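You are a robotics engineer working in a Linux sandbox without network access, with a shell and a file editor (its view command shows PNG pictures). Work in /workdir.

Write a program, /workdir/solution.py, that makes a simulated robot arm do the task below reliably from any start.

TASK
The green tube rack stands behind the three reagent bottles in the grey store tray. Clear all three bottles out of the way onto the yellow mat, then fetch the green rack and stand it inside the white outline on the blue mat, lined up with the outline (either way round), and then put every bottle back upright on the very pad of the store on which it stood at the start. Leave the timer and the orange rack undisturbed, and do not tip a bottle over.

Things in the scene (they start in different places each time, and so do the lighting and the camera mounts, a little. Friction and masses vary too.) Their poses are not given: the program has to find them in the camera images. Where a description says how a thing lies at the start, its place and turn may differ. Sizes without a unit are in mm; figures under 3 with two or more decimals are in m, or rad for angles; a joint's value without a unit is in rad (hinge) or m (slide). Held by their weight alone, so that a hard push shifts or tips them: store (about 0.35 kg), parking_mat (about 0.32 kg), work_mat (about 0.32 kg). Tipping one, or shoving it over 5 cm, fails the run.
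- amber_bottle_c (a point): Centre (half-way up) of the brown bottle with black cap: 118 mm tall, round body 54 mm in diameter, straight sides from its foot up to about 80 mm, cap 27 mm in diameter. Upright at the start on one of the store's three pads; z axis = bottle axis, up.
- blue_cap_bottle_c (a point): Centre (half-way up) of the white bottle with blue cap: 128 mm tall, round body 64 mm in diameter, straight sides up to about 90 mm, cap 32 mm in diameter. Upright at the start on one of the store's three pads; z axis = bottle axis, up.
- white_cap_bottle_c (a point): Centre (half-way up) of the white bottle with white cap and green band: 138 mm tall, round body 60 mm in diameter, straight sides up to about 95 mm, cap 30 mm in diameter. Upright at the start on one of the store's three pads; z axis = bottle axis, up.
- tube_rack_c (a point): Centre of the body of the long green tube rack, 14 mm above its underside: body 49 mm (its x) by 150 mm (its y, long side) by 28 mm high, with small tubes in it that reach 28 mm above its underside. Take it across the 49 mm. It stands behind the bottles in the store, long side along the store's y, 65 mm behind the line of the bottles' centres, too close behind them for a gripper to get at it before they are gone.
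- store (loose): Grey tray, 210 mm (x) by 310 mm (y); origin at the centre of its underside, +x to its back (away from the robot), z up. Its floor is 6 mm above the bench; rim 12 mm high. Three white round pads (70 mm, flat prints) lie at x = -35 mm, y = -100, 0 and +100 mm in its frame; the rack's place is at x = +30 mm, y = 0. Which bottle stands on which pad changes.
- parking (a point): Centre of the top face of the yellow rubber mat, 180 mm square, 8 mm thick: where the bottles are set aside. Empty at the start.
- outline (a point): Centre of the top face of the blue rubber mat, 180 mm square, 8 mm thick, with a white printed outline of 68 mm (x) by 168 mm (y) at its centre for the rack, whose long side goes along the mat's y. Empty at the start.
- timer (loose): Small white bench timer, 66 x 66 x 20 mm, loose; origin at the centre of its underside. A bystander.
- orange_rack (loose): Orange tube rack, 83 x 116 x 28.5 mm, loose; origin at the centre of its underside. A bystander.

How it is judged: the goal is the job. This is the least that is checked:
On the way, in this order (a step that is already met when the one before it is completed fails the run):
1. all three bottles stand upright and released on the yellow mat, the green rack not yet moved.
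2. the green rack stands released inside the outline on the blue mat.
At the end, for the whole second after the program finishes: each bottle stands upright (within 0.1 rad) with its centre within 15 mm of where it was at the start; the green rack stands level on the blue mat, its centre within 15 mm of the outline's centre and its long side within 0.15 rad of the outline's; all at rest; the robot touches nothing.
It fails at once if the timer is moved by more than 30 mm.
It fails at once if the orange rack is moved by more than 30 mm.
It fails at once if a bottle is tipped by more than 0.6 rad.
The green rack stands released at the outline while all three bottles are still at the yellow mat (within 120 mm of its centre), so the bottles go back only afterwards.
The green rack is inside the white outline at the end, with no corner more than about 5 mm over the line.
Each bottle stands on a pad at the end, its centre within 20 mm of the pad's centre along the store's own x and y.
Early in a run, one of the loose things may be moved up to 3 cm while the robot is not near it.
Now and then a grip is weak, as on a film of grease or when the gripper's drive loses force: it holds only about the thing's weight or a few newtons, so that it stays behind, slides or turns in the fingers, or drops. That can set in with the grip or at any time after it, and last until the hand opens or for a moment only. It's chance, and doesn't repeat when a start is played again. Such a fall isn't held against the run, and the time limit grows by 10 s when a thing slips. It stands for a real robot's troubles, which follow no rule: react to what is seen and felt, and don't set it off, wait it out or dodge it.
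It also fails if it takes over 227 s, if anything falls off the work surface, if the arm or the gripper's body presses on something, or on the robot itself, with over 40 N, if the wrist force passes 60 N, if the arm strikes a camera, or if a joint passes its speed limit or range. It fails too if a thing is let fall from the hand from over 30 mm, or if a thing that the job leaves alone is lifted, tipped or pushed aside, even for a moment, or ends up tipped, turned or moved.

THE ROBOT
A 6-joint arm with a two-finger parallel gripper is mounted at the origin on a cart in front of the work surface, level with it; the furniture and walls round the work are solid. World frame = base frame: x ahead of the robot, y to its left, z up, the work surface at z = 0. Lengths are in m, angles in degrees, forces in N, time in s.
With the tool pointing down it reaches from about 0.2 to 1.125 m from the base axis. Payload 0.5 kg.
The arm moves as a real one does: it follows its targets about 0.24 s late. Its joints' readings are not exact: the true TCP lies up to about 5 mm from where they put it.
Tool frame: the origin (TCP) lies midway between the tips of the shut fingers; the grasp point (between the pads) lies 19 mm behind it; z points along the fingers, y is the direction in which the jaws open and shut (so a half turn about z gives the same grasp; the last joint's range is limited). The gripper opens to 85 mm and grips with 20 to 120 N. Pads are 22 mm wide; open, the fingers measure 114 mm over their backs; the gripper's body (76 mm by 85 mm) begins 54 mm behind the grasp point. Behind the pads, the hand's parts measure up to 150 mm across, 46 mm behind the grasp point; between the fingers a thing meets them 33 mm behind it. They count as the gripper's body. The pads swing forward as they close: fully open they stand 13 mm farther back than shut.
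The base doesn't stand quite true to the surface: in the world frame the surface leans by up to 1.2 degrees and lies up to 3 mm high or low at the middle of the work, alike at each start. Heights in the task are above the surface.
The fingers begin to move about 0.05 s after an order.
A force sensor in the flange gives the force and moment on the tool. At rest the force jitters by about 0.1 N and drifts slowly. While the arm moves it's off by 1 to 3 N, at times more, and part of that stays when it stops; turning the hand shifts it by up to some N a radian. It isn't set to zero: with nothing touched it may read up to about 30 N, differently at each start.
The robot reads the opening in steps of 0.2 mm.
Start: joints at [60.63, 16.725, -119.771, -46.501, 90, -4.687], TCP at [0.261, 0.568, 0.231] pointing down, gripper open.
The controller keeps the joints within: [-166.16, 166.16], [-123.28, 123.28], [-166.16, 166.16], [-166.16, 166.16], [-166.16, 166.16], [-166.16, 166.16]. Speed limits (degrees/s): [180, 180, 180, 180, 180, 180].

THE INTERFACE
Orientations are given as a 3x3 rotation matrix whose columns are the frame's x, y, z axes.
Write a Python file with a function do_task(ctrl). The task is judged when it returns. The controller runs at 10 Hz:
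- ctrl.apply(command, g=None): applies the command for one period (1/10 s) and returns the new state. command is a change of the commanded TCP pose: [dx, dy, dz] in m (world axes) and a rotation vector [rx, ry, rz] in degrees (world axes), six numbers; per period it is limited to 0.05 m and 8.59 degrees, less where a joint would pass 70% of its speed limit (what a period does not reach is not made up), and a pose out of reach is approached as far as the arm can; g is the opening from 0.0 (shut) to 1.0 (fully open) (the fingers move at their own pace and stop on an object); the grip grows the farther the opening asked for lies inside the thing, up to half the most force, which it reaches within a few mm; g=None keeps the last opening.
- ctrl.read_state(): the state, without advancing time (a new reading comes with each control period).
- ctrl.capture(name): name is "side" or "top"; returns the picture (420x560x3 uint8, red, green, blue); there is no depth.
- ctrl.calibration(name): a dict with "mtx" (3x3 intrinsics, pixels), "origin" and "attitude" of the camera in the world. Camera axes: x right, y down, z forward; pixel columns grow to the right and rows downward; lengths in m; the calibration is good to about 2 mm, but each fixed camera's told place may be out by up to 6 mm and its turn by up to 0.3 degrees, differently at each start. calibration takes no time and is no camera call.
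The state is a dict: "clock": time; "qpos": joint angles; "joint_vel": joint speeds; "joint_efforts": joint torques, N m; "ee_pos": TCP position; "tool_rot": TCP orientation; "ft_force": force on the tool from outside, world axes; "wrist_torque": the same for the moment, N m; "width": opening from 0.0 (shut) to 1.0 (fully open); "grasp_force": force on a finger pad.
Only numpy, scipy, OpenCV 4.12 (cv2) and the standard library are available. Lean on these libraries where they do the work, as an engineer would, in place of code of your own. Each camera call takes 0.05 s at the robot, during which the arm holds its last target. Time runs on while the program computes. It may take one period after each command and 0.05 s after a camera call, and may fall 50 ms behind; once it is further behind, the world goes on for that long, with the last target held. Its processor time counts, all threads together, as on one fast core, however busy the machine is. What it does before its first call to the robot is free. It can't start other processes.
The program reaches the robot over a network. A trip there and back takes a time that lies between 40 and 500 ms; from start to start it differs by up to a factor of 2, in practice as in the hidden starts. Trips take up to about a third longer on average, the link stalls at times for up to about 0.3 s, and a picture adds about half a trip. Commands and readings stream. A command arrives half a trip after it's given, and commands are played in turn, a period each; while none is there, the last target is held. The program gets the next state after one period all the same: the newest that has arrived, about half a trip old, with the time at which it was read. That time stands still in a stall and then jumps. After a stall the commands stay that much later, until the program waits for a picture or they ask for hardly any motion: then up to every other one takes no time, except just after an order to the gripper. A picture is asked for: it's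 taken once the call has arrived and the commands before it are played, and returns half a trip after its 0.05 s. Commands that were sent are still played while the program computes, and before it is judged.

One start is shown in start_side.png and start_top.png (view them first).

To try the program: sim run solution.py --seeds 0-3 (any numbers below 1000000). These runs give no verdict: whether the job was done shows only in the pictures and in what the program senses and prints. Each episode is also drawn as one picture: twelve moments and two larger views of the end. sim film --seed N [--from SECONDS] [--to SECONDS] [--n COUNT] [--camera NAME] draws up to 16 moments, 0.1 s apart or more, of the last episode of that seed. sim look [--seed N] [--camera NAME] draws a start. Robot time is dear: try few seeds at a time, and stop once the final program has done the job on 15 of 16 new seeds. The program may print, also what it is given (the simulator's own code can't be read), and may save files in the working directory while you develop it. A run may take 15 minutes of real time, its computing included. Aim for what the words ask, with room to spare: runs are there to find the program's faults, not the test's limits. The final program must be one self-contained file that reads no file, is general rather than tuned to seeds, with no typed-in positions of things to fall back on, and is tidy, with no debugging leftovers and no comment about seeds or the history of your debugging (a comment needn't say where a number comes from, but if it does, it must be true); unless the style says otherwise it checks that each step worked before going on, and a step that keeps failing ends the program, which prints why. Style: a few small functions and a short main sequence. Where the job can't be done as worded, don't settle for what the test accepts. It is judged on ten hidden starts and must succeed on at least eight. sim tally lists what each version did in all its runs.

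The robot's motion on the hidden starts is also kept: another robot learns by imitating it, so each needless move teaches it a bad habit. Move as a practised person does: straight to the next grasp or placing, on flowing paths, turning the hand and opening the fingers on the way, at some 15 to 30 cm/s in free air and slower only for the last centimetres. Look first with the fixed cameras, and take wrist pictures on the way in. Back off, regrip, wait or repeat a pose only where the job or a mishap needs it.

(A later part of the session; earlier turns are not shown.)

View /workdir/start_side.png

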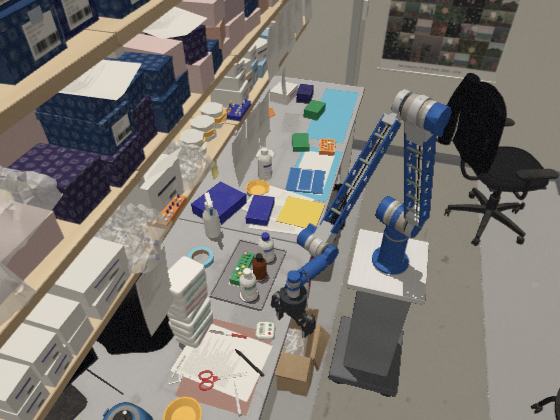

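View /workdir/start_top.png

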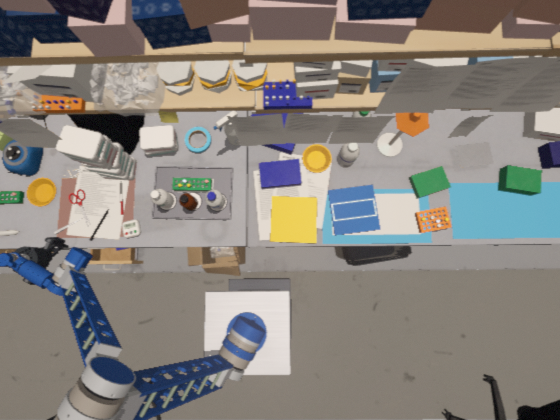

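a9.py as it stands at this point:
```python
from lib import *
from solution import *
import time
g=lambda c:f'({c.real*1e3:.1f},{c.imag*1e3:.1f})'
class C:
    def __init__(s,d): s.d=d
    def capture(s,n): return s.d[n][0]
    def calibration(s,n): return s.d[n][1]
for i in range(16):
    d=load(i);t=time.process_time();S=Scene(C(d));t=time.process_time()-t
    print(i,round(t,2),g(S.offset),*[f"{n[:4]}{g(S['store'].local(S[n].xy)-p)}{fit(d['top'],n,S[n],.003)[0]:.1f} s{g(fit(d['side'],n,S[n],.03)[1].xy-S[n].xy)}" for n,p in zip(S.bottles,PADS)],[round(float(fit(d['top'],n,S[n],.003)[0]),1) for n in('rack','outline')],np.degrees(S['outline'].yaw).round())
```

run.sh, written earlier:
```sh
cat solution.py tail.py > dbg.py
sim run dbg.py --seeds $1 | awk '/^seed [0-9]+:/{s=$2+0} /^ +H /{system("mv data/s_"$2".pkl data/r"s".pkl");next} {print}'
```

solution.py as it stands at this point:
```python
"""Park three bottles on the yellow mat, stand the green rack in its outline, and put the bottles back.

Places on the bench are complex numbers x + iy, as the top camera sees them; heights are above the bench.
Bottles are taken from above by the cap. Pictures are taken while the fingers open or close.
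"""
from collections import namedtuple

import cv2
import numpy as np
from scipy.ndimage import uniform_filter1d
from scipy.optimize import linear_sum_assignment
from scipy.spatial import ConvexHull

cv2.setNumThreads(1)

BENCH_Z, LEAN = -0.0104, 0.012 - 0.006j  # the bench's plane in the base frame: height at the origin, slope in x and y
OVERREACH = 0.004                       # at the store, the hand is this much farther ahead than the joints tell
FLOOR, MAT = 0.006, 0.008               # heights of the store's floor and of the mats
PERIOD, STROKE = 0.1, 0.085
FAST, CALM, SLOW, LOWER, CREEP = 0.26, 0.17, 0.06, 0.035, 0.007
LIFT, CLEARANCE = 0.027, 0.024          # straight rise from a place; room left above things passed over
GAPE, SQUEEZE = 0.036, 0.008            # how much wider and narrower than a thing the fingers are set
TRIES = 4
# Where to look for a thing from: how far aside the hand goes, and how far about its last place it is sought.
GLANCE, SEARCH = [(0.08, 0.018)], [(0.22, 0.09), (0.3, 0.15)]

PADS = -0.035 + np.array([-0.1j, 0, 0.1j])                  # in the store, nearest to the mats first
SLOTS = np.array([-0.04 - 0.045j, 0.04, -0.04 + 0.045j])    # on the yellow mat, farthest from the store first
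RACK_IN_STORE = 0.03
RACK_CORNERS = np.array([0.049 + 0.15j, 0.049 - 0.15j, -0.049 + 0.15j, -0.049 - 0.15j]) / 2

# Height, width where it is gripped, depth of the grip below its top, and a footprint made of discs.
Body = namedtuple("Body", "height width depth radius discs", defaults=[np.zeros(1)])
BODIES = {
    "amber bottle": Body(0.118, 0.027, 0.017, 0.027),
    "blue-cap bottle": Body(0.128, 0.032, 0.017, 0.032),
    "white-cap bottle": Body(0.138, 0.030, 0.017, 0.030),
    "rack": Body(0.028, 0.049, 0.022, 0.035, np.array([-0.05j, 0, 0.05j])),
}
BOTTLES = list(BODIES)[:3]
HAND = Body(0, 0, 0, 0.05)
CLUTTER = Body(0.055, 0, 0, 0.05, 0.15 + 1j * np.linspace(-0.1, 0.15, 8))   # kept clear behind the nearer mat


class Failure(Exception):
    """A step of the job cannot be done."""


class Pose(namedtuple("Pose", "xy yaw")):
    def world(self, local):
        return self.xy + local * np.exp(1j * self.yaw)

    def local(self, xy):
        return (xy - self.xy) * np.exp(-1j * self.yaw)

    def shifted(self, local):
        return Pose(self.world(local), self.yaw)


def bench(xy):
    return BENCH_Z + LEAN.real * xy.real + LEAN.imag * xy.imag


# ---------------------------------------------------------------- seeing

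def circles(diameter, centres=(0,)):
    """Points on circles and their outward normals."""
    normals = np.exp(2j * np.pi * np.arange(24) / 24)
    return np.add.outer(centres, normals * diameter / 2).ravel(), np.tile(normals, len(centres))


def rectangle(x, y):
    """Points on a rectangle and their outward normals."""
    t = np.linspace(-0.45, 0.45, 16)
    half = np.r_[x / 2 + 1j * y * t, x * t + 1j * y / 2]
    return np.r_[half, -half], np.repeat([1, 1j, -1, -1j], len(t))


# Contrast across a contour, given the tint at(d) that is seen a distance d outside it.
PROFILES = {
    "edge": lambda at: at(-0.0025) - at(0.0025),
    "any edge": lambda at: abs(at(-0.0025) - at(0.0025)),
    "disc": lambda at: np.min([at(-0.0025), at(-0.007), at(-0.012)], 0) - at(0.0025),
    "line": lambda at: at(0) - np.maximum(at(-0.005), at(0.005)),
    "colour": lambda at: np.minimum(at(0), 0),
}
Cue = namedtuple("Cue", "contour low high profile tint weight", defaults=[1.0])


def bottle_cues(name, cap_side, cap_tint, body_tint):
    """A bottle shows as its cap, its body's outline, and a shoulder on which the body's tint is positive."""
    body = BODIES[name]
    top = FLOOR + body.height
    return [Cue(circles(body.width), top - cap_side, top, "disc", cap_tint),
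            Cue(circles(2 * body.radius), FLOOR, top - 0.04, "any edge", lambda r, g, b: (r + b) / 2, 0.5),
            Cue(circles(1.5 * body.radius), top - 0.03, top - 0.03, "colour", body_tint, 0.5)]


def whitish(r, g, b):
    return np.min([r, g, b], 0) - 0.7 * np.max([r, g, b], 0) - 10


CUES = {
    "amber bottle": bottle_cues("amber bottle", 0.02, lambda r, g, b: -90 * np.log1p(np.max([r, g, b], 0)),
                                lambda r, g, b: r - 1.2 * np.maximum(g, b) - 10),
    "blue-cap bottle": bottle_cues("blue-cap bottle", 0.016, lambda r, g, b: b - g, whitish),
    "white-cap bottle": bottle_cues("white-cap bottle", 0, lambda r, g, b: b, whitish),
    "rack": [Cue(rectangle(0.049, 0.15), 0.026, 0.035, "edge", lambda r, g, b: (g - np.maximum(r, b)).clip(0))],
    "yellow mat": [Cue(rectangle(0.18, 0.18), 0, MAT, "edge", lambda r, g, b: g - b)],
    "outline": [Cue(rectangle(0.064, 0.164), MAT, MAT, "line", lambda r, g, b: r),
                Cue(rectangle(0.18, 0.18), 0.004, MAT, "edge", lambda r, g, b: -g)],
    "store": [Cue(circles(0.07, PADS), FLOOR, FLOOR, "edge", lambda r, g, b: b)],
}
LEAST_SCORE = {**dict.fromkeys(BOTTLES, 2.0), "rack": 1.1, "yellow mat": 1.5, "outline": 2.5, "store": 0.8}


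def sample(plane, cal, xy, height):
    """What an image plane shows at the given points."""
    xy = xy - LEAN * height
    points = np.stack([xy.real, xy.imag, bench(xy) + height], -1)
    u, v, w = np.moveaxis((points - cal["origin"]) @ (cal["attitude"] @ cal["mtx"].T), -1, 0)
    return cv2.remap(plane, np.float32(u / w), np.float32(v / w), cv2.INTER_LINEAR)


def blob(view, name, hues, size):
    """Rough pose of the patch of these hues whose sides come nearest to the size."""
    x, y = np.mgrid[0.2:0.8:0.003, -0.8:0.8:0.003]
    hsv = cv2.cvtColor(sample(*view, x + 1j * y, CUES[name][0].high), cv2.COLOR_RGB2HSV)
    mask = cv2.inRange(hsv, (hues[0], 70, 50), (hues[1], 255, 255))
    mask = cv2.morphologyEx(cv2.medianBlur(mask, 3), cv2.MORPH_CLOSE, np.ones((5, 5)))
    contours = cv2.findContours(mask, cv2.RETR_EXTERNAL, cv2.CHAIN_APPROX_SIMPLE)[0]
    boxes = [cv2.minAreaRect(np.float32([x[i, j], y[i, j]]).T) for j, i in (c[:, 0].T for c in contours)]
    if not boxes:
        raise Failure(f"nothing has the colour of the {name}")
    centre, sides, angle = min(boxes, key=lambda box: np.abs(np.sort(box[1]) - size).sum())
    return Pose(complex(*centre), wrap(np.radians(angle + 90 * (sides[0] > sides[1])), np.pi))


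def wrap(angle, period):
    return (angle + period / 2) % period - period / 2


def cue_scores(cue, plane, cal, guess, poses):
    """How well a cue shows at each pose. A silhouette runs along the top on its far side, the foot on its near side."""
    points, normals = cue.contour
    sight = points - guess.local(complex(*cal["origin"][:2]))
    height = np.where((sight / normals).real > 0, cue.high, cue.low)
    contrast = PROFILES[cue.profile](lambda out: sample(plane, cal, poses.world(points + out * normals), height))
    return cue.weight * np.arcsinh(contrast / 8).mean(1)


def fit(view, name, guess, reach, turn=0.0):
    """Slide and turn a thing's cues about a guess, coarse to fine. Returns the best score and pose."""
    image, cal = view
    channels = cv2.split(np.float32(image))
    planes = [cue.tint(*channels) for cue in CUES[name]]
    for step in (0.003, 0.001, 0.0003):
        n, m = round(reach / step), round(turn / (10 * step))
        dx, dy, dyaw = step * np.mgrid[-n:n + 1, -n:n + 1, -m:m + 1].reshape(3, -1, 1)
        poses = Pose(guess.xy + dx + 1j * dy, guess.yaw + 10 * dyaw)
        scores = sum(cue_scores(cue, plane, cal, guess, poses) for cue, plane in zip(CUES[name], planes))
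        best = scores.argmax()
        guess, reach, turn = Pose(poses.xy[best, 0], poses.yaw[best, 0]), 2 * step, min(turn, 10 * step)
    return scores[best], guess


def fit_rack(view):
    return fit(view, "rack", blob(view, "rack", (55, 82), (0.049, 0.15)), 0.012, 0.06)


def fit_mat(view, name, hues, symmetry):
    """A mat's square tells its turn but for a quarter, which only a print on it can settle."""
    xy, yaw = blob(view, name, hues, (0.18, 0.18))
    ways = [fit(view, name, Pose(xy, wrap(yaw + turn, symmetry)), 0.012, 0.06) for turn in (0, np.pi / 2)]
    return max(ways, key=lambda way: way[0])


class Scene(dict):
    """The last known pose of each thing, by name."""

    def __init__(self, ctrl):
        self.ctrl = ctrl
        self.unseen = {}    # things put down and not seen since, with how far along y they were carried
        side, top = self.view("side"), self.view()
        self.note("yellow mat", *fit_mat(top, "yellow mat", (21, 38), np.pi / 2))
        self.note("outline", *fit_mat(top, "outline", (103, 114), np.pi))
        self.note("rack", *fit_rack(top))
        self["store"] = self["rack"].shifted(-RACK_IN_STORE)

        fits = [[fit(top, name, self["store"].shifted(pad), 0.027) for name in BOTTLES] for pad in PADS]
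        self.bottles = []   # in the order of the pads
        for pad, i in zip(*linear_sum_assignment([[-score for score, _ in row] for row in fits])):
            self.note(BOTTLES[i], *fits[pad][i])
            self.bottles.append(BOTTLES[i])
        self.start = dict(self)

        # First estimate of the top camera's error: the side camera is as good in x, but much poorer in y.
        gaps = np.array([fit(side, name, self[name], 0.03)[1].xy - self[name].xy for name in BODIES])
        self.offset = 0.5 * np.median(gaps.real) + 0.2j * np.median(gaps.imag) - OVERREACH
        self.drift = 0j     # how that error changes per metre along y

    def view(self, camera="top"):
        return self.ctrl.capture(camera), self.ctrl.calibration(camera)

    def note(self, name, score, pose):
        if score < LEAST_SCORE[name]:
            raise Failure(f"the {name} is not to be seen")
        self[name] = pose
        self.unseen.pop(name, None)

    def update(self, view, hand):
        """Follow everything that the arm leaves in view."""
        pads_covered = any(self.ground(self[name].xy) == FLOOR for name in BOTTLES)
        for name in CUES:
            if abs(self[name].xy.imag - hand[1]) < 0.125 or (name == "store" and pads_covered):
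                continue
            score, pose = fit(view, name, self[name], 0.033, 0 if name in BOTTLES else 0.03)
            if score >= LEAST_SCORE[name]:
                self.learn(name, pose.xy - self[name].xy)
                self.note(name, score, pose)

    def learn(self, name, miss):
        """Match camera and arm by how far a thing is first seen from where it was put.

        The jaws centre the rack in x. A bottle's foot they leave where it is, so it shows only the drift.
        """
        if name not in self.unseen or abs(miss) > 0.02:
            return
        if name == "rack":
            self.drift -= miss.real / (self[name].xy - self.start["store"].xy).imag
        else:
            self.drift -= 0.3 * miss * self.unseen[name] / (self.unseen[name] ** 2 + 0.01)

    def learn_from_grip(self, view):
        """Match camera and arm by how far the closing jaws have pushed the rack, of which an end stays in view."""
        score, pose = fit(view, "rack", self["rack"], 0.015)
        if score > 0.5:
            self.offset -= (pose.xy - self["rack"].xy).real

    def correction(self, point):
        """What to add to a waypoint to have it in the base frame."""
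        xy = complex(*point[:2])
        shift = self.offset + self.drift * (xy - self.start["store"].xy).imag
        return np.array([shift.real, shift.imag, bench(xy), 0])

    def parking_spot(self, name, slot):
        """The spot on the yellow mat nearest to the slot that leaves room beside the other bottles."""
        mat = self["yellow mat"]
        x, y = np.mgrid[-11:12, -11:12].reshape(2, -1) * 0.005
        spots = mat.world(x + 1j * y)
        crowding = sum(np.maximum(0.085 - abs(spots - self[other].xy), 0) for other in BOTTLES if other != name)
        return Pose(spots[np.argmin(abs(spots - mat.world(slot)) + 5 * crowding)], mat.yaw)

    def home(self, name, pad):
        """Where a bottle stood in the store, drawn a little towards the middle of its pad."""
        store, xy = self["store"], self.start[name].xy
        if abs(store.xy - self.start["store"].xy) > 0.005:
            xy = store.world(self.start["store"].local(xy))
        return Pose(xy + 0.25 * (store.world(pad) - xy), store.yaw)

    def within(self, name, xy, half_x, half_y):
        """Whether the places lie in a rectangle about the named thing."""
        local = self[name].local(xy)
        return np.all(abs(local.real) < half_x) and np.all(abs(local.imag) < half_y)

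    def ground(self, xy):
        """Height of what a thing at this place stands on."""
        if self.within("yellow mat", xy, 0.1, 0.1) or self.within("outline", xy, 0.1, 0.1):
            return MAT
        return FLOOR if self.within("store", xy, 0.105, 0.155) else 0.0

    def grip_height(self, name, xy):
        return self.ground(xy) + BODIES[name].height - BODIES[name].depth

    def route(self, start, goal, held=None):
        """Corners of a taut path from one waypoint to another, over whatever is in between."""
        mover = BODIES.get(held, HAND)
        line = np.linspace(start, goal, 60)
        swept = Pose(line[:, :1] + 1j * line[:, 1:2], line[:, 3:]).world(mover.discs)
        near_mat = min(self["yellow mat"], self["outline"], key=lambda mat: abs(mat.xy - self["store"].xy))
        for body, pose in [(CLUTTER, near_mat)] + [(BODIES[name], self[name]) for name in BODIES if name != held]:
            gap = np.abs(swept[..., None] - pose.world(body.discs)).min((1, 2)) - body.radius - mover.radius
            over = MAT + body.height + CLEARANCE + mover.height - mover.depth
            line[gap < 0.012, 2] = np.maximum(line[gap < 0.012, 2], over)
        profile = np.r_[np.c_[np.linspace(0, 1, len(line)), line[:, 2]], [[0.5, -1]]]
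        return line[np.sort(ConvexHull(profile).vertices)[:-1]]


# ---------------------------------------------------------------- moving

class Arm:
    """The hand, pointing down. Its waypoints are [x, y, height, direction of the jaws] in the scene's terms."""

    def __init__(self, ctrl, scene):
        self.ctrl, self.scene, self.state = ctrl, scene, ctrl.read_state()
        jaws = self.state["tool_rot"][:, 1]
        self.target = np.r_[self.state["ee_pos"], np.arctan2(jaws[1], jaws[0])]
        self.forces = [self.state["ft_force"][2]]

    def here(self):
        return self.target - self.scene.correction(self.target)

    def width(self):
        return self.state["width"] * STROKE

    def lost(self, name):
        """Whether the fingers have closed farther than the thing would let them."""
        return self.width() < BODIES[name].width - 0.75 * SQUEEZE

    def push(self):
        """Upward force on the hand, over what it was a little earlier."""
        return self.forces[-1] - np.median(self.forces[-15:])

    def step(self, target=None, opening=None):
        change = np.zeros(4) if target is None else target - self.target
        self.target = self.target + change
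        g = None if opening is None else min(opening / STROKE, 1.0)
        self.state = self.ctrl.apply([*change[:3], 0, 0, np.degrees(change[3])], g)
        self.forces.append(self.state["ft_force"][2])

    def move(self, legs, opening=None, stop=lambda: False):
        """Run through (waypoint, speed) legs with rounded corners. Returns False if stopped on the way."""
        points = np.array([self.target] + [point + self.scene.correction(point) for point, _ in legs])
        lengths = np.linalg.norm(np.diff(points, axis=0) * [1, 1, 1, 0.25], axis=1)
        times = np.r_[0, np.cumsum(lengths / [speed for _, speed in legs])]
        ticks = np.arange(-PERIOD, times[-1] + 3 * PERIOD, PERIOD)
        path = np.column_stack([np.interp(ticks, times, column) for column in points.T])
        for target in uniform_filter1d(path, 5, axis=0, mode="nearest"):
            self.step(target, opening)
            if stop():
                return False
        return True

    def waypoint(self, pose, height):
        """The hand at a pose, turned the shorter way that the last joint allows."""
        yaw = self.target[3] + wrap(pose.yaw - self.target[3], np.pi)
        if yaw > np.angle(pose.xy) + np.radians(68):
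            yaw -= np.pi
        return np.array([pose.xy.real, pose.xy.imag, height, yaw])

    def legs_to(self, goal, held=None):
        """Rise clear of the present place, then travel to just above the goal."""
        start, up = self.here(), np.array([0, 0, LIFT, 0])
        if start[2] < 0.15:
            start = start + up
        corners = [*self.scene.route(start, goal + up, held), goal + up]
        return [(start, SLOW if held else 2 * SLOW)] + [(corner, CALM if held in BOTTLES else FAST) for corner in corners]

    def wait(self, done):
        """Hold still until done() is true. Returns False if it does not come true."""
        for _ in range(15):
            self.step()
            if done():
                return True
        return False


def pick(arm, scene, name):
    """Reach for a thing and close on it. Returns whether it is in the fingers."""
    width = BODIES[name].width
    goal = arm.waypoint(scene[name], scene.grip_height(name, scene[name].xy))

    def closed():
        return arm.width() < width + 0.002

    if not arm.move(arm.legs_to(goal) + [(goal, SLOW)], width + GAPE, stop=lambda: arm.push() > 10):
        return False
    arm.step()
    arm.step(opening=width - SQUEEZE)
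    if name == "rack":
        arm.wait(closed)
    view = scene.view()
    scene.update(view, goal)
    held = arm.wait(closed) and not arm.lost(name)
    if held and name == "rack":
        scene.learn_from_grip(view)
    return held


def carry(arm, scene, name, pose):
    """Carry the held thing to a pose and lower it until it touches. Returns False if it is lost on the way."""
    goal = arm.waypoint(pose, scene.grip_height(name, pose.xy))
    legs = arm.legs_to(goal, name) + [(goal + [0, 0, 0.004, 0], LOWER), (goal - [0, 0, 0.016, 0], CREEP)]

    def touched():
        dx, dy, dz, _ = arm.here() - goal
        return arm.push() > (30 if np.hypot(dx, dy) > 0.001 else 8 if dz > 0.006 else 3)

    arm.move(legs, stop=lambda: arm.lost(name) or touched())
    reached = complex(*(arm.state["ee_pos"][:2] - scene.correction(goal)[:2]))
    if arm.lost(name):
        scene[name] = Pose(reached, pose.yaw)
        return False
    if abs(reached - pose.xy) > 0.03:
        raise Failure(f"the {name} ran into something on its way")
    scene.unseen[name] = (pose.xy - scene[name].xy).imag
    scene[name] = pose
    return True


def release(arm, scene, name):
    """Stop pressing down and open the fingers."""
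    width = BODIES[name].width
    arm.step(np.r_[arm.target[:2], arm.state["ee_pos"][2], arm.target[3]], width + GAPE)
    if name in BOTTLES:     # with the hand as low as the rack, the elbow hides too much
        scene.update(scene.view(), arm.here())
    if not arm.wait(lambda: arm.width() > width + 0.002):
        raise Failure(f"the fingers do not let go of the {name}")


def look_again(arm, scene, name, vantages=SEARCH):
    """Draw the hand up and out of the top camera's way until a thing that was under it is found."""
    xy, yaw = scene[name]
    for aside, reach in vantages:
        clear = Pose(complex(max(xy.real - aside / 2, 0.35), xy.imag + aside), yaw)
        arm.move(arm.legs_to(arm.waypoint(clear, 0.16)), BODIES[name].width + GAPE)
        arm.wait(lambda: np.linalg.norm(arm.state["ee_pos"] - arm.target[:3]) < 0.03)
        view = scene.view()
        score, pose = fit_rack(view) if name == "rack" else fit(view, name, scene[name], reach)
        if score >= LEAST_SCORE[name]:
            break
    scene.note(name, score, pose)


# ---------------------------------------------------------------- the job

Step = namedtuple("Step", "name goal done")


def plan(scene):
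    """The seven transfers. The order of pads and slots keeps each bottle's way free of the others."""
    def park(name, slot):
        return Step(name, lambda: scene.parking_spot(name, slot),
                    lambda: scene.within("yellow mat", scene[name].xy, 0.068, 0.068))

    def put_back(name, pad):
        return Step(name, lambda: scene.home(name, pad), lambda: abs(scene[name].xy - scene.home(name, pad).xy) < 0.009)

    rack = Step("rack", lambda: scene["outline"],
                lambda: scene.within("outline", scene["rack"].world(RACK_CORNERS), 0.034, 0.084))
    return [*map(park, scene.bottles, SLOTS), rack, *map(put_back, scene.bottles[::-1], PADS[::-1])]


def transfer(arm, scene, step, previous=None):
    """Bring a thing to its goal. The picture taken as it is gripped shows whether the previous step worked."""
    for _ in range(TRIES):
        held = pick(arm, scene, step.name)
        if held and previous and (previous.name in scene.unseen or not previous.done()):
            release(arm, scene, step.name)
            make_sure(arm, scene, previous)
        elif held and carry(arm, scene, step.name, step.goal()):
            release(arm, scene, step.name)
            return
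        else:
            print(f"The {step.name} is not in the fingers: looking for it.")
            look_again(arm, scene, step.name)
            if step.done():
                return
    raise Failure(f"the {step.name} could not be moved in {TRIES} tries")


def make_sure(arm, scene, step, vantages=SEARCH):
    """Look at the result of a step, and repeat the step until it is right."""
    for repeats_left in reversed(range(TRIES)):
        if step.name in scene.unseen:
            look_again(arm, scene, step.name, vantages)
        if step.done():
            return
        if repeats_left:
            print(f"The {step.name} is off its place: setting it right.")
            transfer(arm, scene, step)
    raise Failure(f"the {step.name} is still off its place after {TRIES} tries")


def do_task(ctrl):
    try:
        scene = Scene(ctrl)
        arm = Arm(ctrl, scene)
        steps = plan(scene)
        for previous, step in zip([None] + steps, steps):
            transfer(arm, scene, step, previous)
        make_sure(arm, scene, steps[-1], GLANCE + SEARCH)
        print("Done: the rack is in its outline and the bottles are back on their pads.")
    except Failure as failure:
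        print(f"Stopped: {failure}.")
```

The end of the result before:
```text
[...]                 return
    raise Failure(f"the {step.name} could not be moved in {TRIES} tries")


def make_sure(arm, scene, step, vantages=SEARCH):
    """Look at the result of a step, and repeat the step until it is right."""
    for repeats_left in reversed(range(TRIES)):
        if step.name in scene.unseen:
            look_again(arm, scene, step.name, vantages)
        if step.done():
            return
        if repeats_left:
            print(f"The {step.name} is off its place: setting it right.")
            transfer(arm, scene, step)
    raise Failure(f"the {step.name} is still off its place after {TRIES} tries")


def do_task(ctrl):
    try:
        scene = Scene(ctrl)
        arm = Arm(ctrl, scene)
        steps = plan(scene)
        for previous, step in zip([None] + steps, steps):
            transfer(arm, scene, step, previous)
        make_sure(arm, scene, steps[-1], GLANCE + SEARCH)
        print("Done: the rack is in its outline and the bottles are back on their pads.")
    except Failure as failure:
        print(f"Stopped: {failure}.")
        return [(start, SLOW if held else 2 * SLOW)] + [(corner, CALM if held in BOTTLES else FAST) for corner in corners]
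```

```bash
cd /workdir; python3 - <<'E'
s=open('solution.py').read()
def rep(a,b):
    global s
    assert s.count(a)==1,a
    s=s.replace(a,b)
rep('''    def update(self''','''    def refit(self, view, name, reach):
        """Fit a thing about its last pose. A bottle found just where it was put needs less proof."""
        if name not in BOTTLES:
            return fit(view, name, self[name], reach, 0.03)
        score, pose = fit(view, name, self[name], reach)
        return score + 0.6 * (name in self.unseen and abs(pose.xy - self[name].xy) < 0.012), pose

    def update(self''')
rep("fit(view, name, self[name], 0.033, 0 if name in BOTTLES else 0.03)","self.refit(view, name, 0.033)")
rep("fit(view, name, scene[name], reach)","scene.refit(view, name, reach)")
rep('''        return [(start, SLOW if held else 2 * SLOW)] + [(corner, CALM if held in BOTTLES else FAST) for corner in corners]''',
'''        speed = CALM if held in BOTTLES else FAST
        return [(start, SLOW if held else 2 * SLOW)] + [(corner, speed) for corner in corners]''')
rep('''PERIOD, STROKE = 0.1, 0.085
FAST, CALM, SLOW, LOWER, CREEP = 0.26, 0.17, 0.06, 0.035, 0.007
''','''PERIOD, STROKE = 0.1, 0.085             # control period; full opening of the fingers
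FAST, CALM = 0.26, 0.18                 # speeds in free air, without and with a bottle
SLOW, LOWER, CREEP = 0.06, 0.035, 0.007  # speeds for reaching in and lifting, setting down, and touching down
''')
rep('''def whitish(r, g, b):
''','''def whitish(r, g, b):
    """Positive where a colour is light and nearly grey."""
''')
open('solution.py','w').write(s)
E
python3 a9.py | awk '{print $1,$(NF-2),$(NF-1)}' | tr '\n' ' ' && sim run solution.py --seeds 100-103 | sed 's/peaks (.*limit)//'
```

```text
0 [2.2, 4.7] 1 [2.3, 4.3] 2 [2.3, 5.0] 3 [2.2, 4.3] 4 [2.3, 4.1] 5 [2.3, 3.8] 6 [2.1, 3.8] 7 [2.2, 4.1] 8 [2.4, 4.3] 9 [2.3, 4.4] 10 [2.2, 3.7] 11 [2.0, 4.2] 12 [2.3, 3.5] 13 [2.1, 4.1] 14 [2.1, 4.5] 15 [2.1, 3.7] seed 100: ran (66.5 s, 1.02 s of it while the program computed)
  : {'wrist_N': 20.44, 'joint_speed': 0.22}
  printed:
    Done: the rack is in its outline and the bottles are back on their pads.
seed 101: ran (78.34 s, 0.49 s of it while the program computed)
  : {'wrist_N': 20.7, 'joint_speed': 0.23}
  printed:
    Done: the rack is in its outline and the bottles are back on their pads.
seed 102: ran (80.85 s, 0.9 s of it while the program computed)
  : {'wrist_N': 22.16, 'joint_speed': 0.27}
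  printed:
    Done: the rack is in its outline and the bottles are back on their pads.
seed 103: ran (63.63 s, 0.75 s of it while the program computed)
  : {'wrist_N': 25.24, 'joint_speed': 0.27}
  printed:
    Done: the rack is in its outline and the bottles are back on their pads.
seed 100 drawn, picture: /workdir/pics/film_55_100.png
seed 101 drawn, picture: /workdir/pics/film_55_101.png
seed 102 drawn, picture: /workdir/pics/film_55_102.png
seed 103 drawn, picture: /workdir/pics/film_55_103.png
4 run
```

View /workdir/pics/film_55_102.png

```bash
cd /workdir; for s in 104-109 110-115; do sim run solution.py --seeds $s | sed 's/peaks (.*limit)//' | grep -v -e drawn -e printed; done
```

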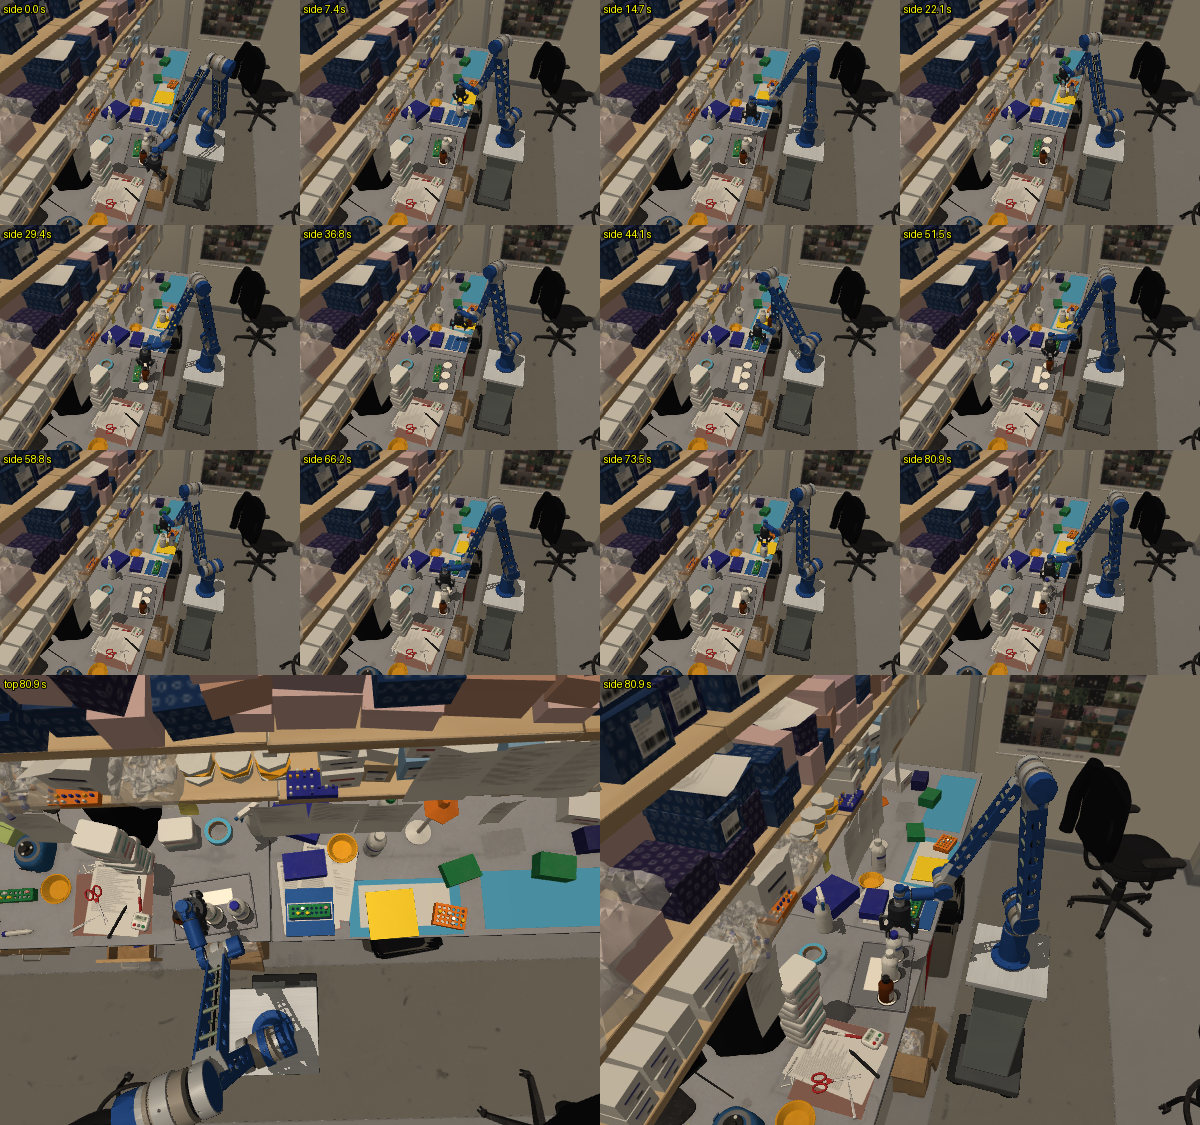

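```text
seed 104: ran (79.35 s, 0.69 s of it while the program computed)
  : {'wrist_N': 20.04, 'joint_speed': 0.25}
    Done: the rack is in its outline and the bottles are back on their pads.
seed 105: ran (67.41 s, 0.47 s of it while the program computed)
  : {'wrist_N': 16.98, 'joint_speed': 0.23}
    Done: the rack is in its outline and the bottles are back on their pads.
seed 106: ran (62.55 s, 0.32 s of it while the program computed)
  : {'wrist_N': 14.96, 'joint_speed': 0.23}
    Done: the rack is in its outline and the bottles are back on their pads.
seed 107: ran (76.49 s, 0.53 s of it while the program computed)
  : {'wrist_N': 27.35, 'joint_speed': 0.25}
    Done: the rack is in its outline and the bottles are back on their pads.
seed 108: ran (66.61 s, 0.7 s of it while the program computed)
  : {'wrist_N': 16.88, 'joint_speed': 0.23}
    Done: the rack is in its outline and the bottles are back on their pads.
seed 109: ran (66.7 s, 0.42 s of it while the program computed)
  : {'wrist_N': 17.08, 'joint_speed': 0.26}
    Done: the rack is in its outline and the bottles are back on their pads.
6 run
seed 110: ran (65.92 s, 0.93 s of it while the program computed)
  : {'wrist_N': 13.54, 'joint_speed': 0.24}
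    Done: the rack is in its outline and the bottles are back on their pads.
seed 111: ran (81.63 s, 0.97 s of it while the program computed)
  : {'wrist_N': 23.44, 'joint_speed': 0.22}
    Done: the rack is in its outline and the bottles are back on their pads.
seed 112: ran (79.46 s, 0.82 s of it while the program computed)
  : {'wrist_N': 22.97, 'joint_speed': 0.23}
    Done: the rack is in its outline and the bottles are back on their pads.
seed 113: ran (79.64 s, 0.54 s of it while the program computed)
  : {'wrist_N': 23.02, 'joint_speed': 0.22}
    Done: the rack is in its outline and the bottles are back on their pads.
seed 114: ran (64.73 s, 0.59 s of it while the program computed)
  : {'wrist_N': 21.12, 'joint_speed': 0.27}
    Done: the rack is in its outline and the bottles are back on their pads.
seed 115: ran (73.23 s, 0.91 s of it while the program computed)
  : {'wrist_N': 21.49, 'joint_speed': 0.24}
    Done: the rack is in its outline and the bottles are back on their pads.
6 run
```

```bash
cd /workdir; python3 - <<'E'
import cv2,glob,subprocess,numpy as np
rows=[]
for s in range(100,116):
    p=subprocess.run(f'sim look --seed {s} --camera top',shell=True,capture_output=True,text=True).stdout.split()[-1]
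    a=cv2.resize(cv2.imread(p),(600,450));f=cv2.imread(glob.glob(f'pics/film_*_{s}.png')[0])
    r=np.hstack([a[180:275,120:280],f[675+180:675+275,120:490],f[925:1020,850:940]])
    r=cv2.resize(r,None,fx=3,fy=2.5,interpolation=cv2.INTER_CUBIC);cv2.putText(r,str(s),(3,20),0,.7,(0,0,255),2);rows.append(r)
cv2.imwrite('t.png',np.vstack(rows[:8]));cv2.imwrite('s.png',np.vstack(rows[8:]))
E
sim tally | tail -20
```

View /workdir/t.png

View /workdir/s.png

```text
versions 1-1: 4 runs
version 2, grab.py: 12 runs, on seeds 4-15; peak wrist force 0 N, highest fall 0 mm, largest shift of a thing to be left alone 0 mm
version 3, probe.py: 1 runs, on seeds 3; peak wrist force 19 N, highest fall 0 mm, largest shift of a thing to be left alone 1 mm
version 4, dbg.py: 2 runs, on seeds 0-1; peak wrist force 29 N, highest fall 0 mm, largest shift of a thing to be left alone 5 mm
version 5, dbg.py: 8 runs, on seeds 2-9; peak wrist force 0 N, highest fall 0 mm, largest shift of a thing to be left alone 0 mm
version 6, dbg.py: 4 runs, on seeds 2-5; peak wrist force 24 N, highest fall 0 mm, largest shift of a thing to be left alone 24 mm
version 7, dbg.py: 2 runs, on seeds 2,4; peak wrist force 26 N, highest fall 0 mm, largest shift of a thing to be left alone 8 mm
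version 8, exp.py: 1 runs, on seeds 3; peak wrist force 16 N, highest fall 0 mm, largest shift of a thing to be left alone 392 mm
version 9, dbg.py: 8 runs, on seeds 6-13; peak wrist force 24 N, highest fall 0 mm, largest shift of a thing to be left alone 9 mm
version 10, exp.py: 3 runs, on seeds 12,14-15; peak wrist force 10 N, highest fall 44 mm, largest shift of a thing to be left alone 598 mm
version 11, exp.py: 3 runs, on seeds 12,14-15; peak wrist force 9 N, highest fall 741 mm, largest shift of a thing to be left alone 1102 mm
version 12, exp.py: 3 runs, on seeds 12,14-15; peak wrist force 16 N, highest fall 594 mm, largest shift of a thing to be left alone 1359 mm
version 13, solution.py as it stands: 16 runs, on seeds 100-115; peak wrist force 27 N, highest fall 0 mm, largest shift of a thing to be left alone 7 mm
```

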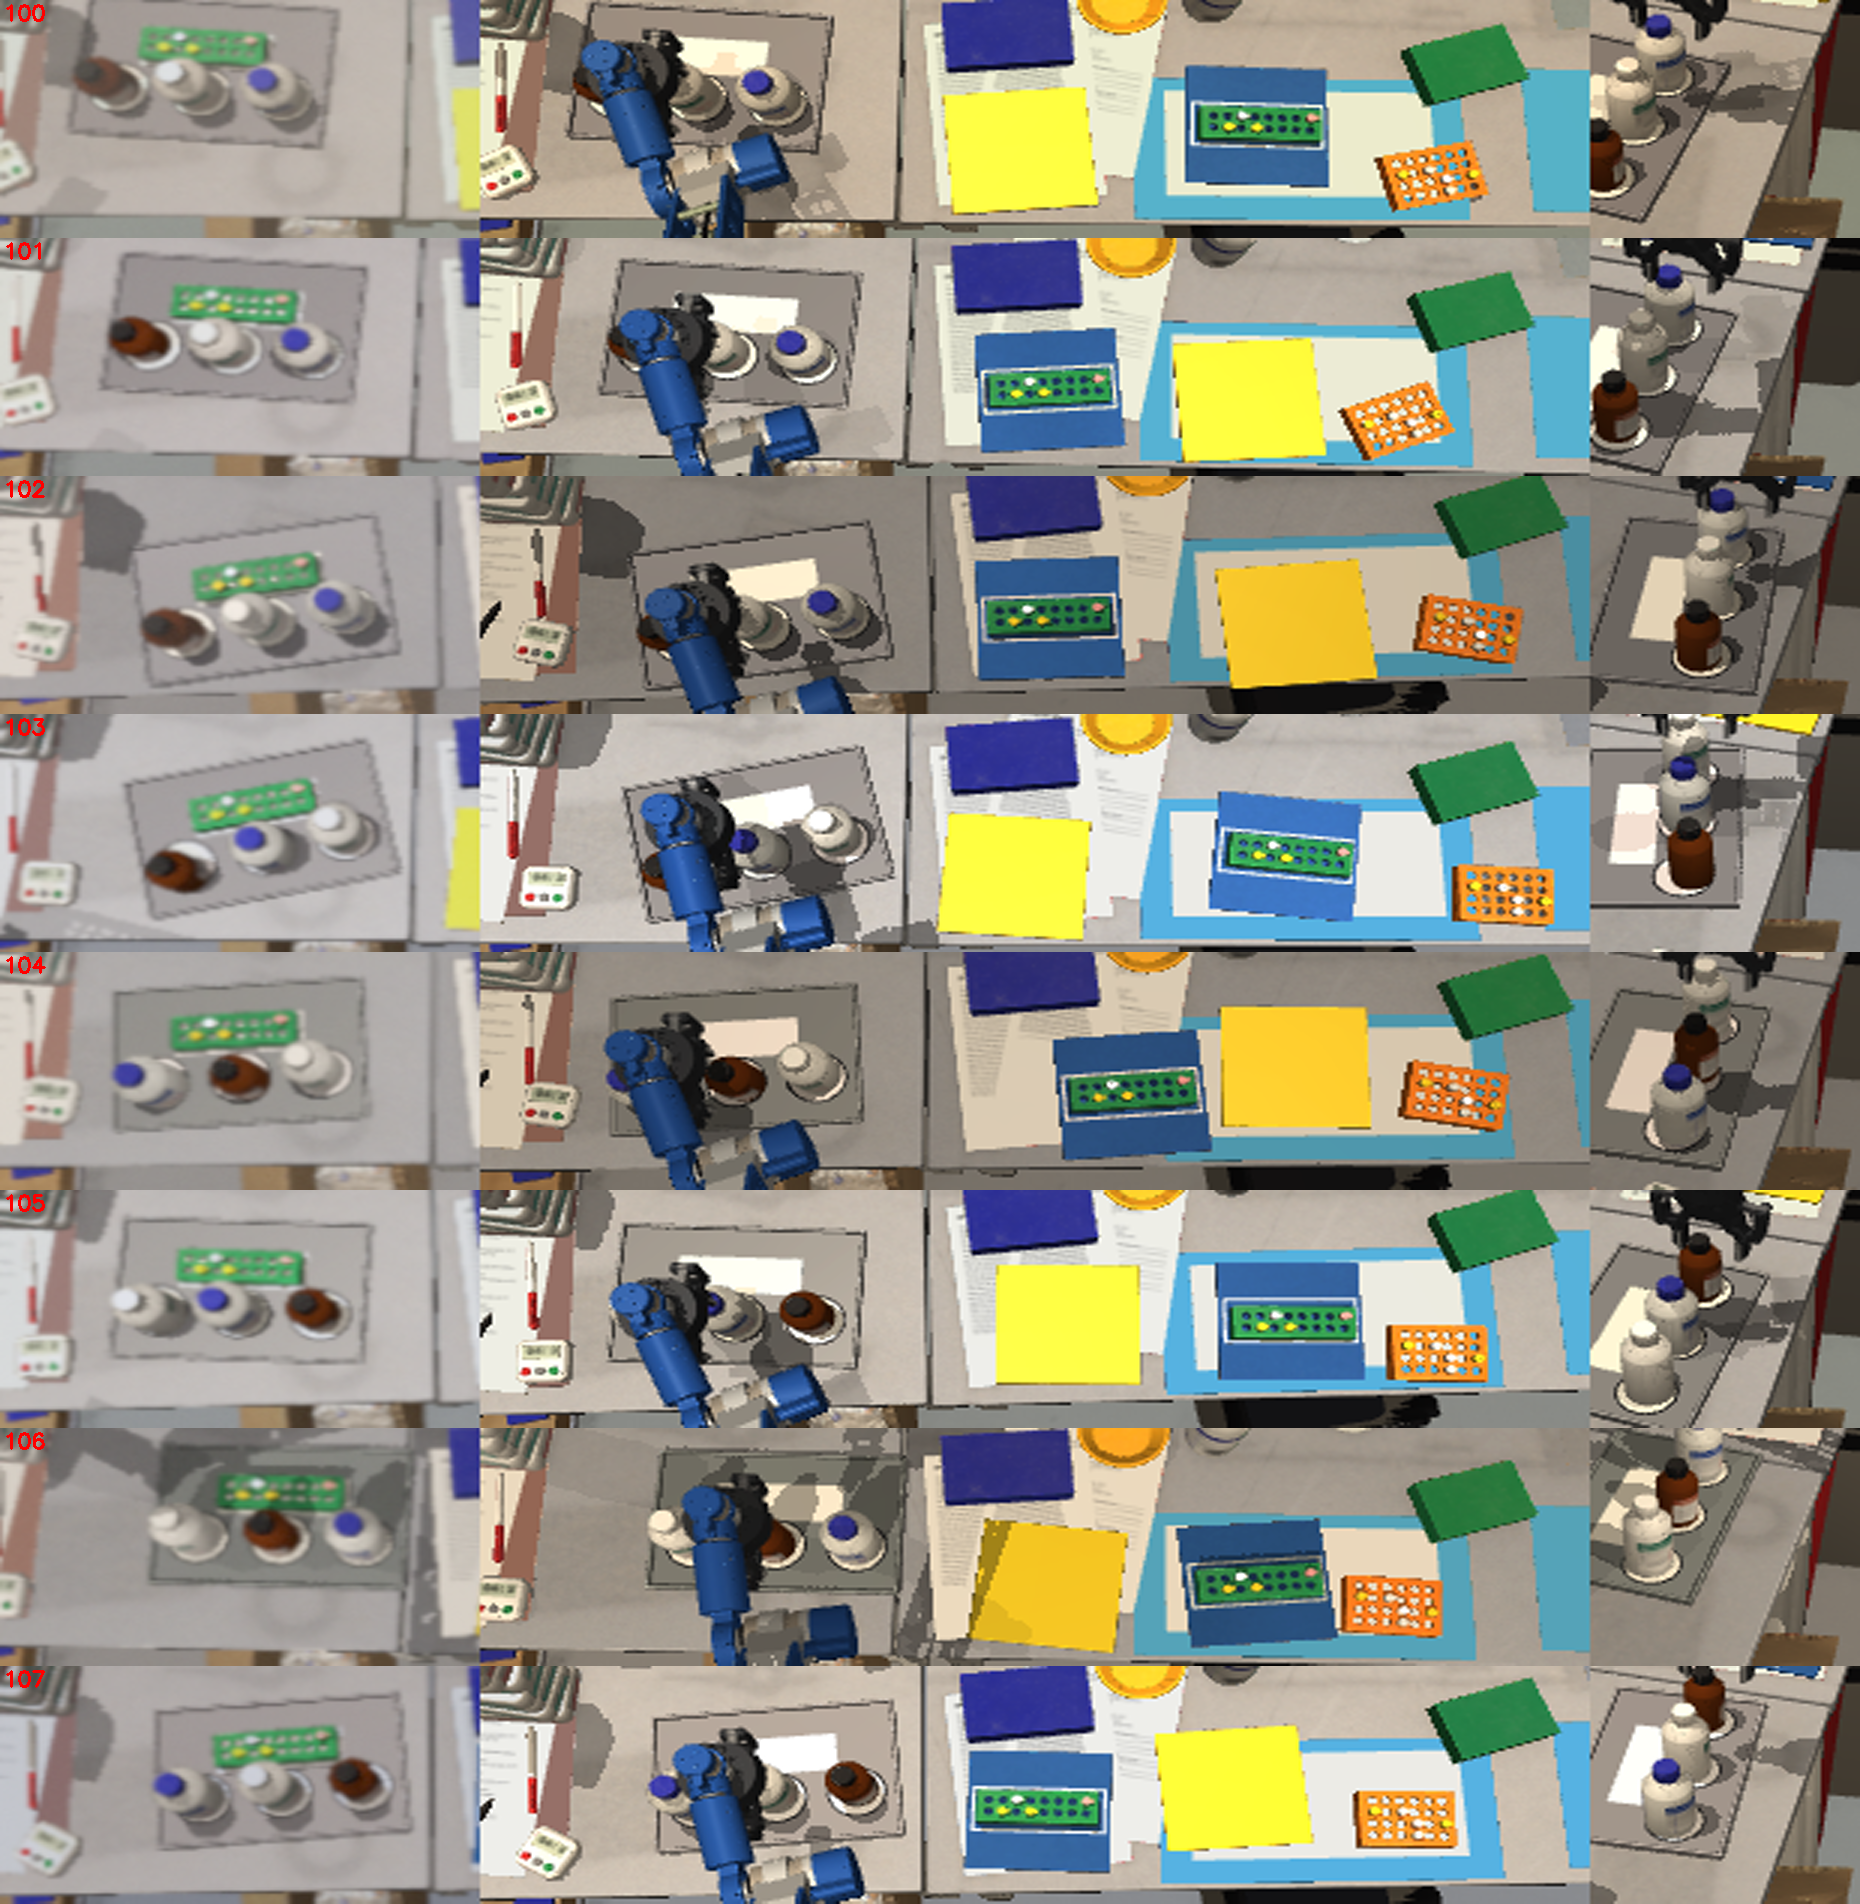

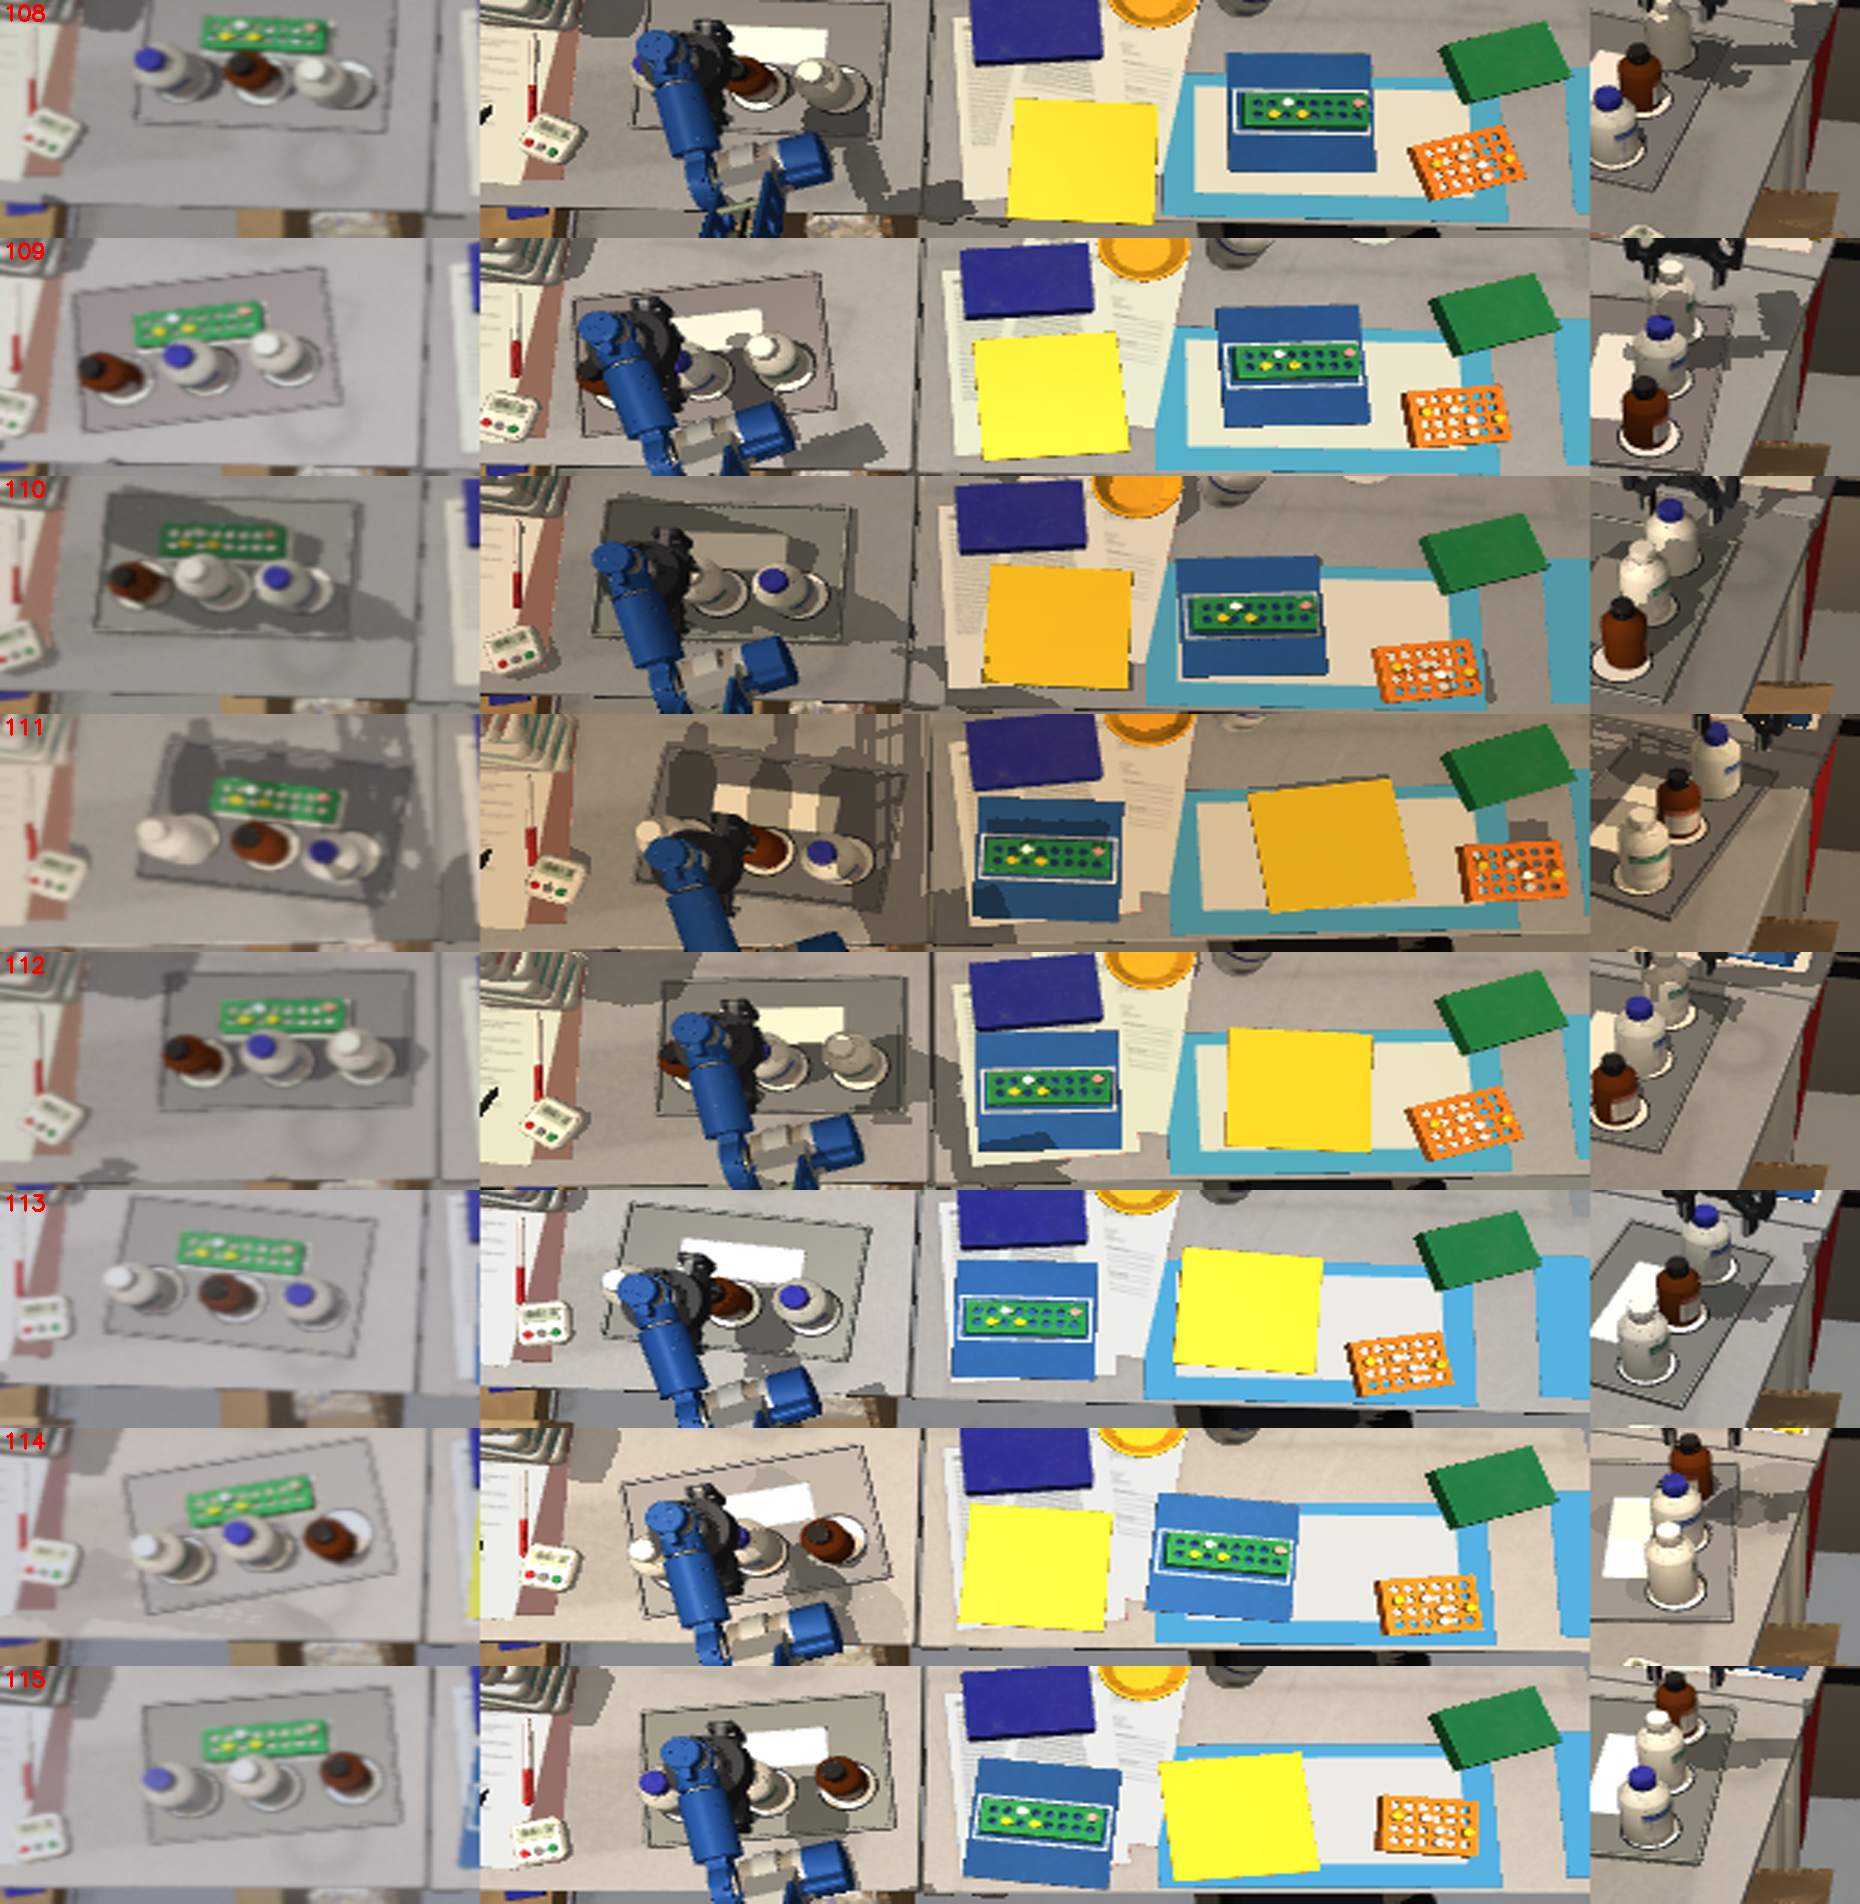

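```bash
cd /workdir; rm -rf a[0-9]*.py dbg.py exp.py exptail.py tail.py grab.py probe.py lib.py vis.py run.sh o.png s.png t.png data __pycache__; ls; sim tally | tail -1
```

```text
pics
solution.py
start_side.png
start_top.png
version 13, solution.py as it stands: 16 runs, on seeds 100-115; peak wrist force 27 N, highest fall 0 mm, largest shift of a thing to be left alone 7 mm
```

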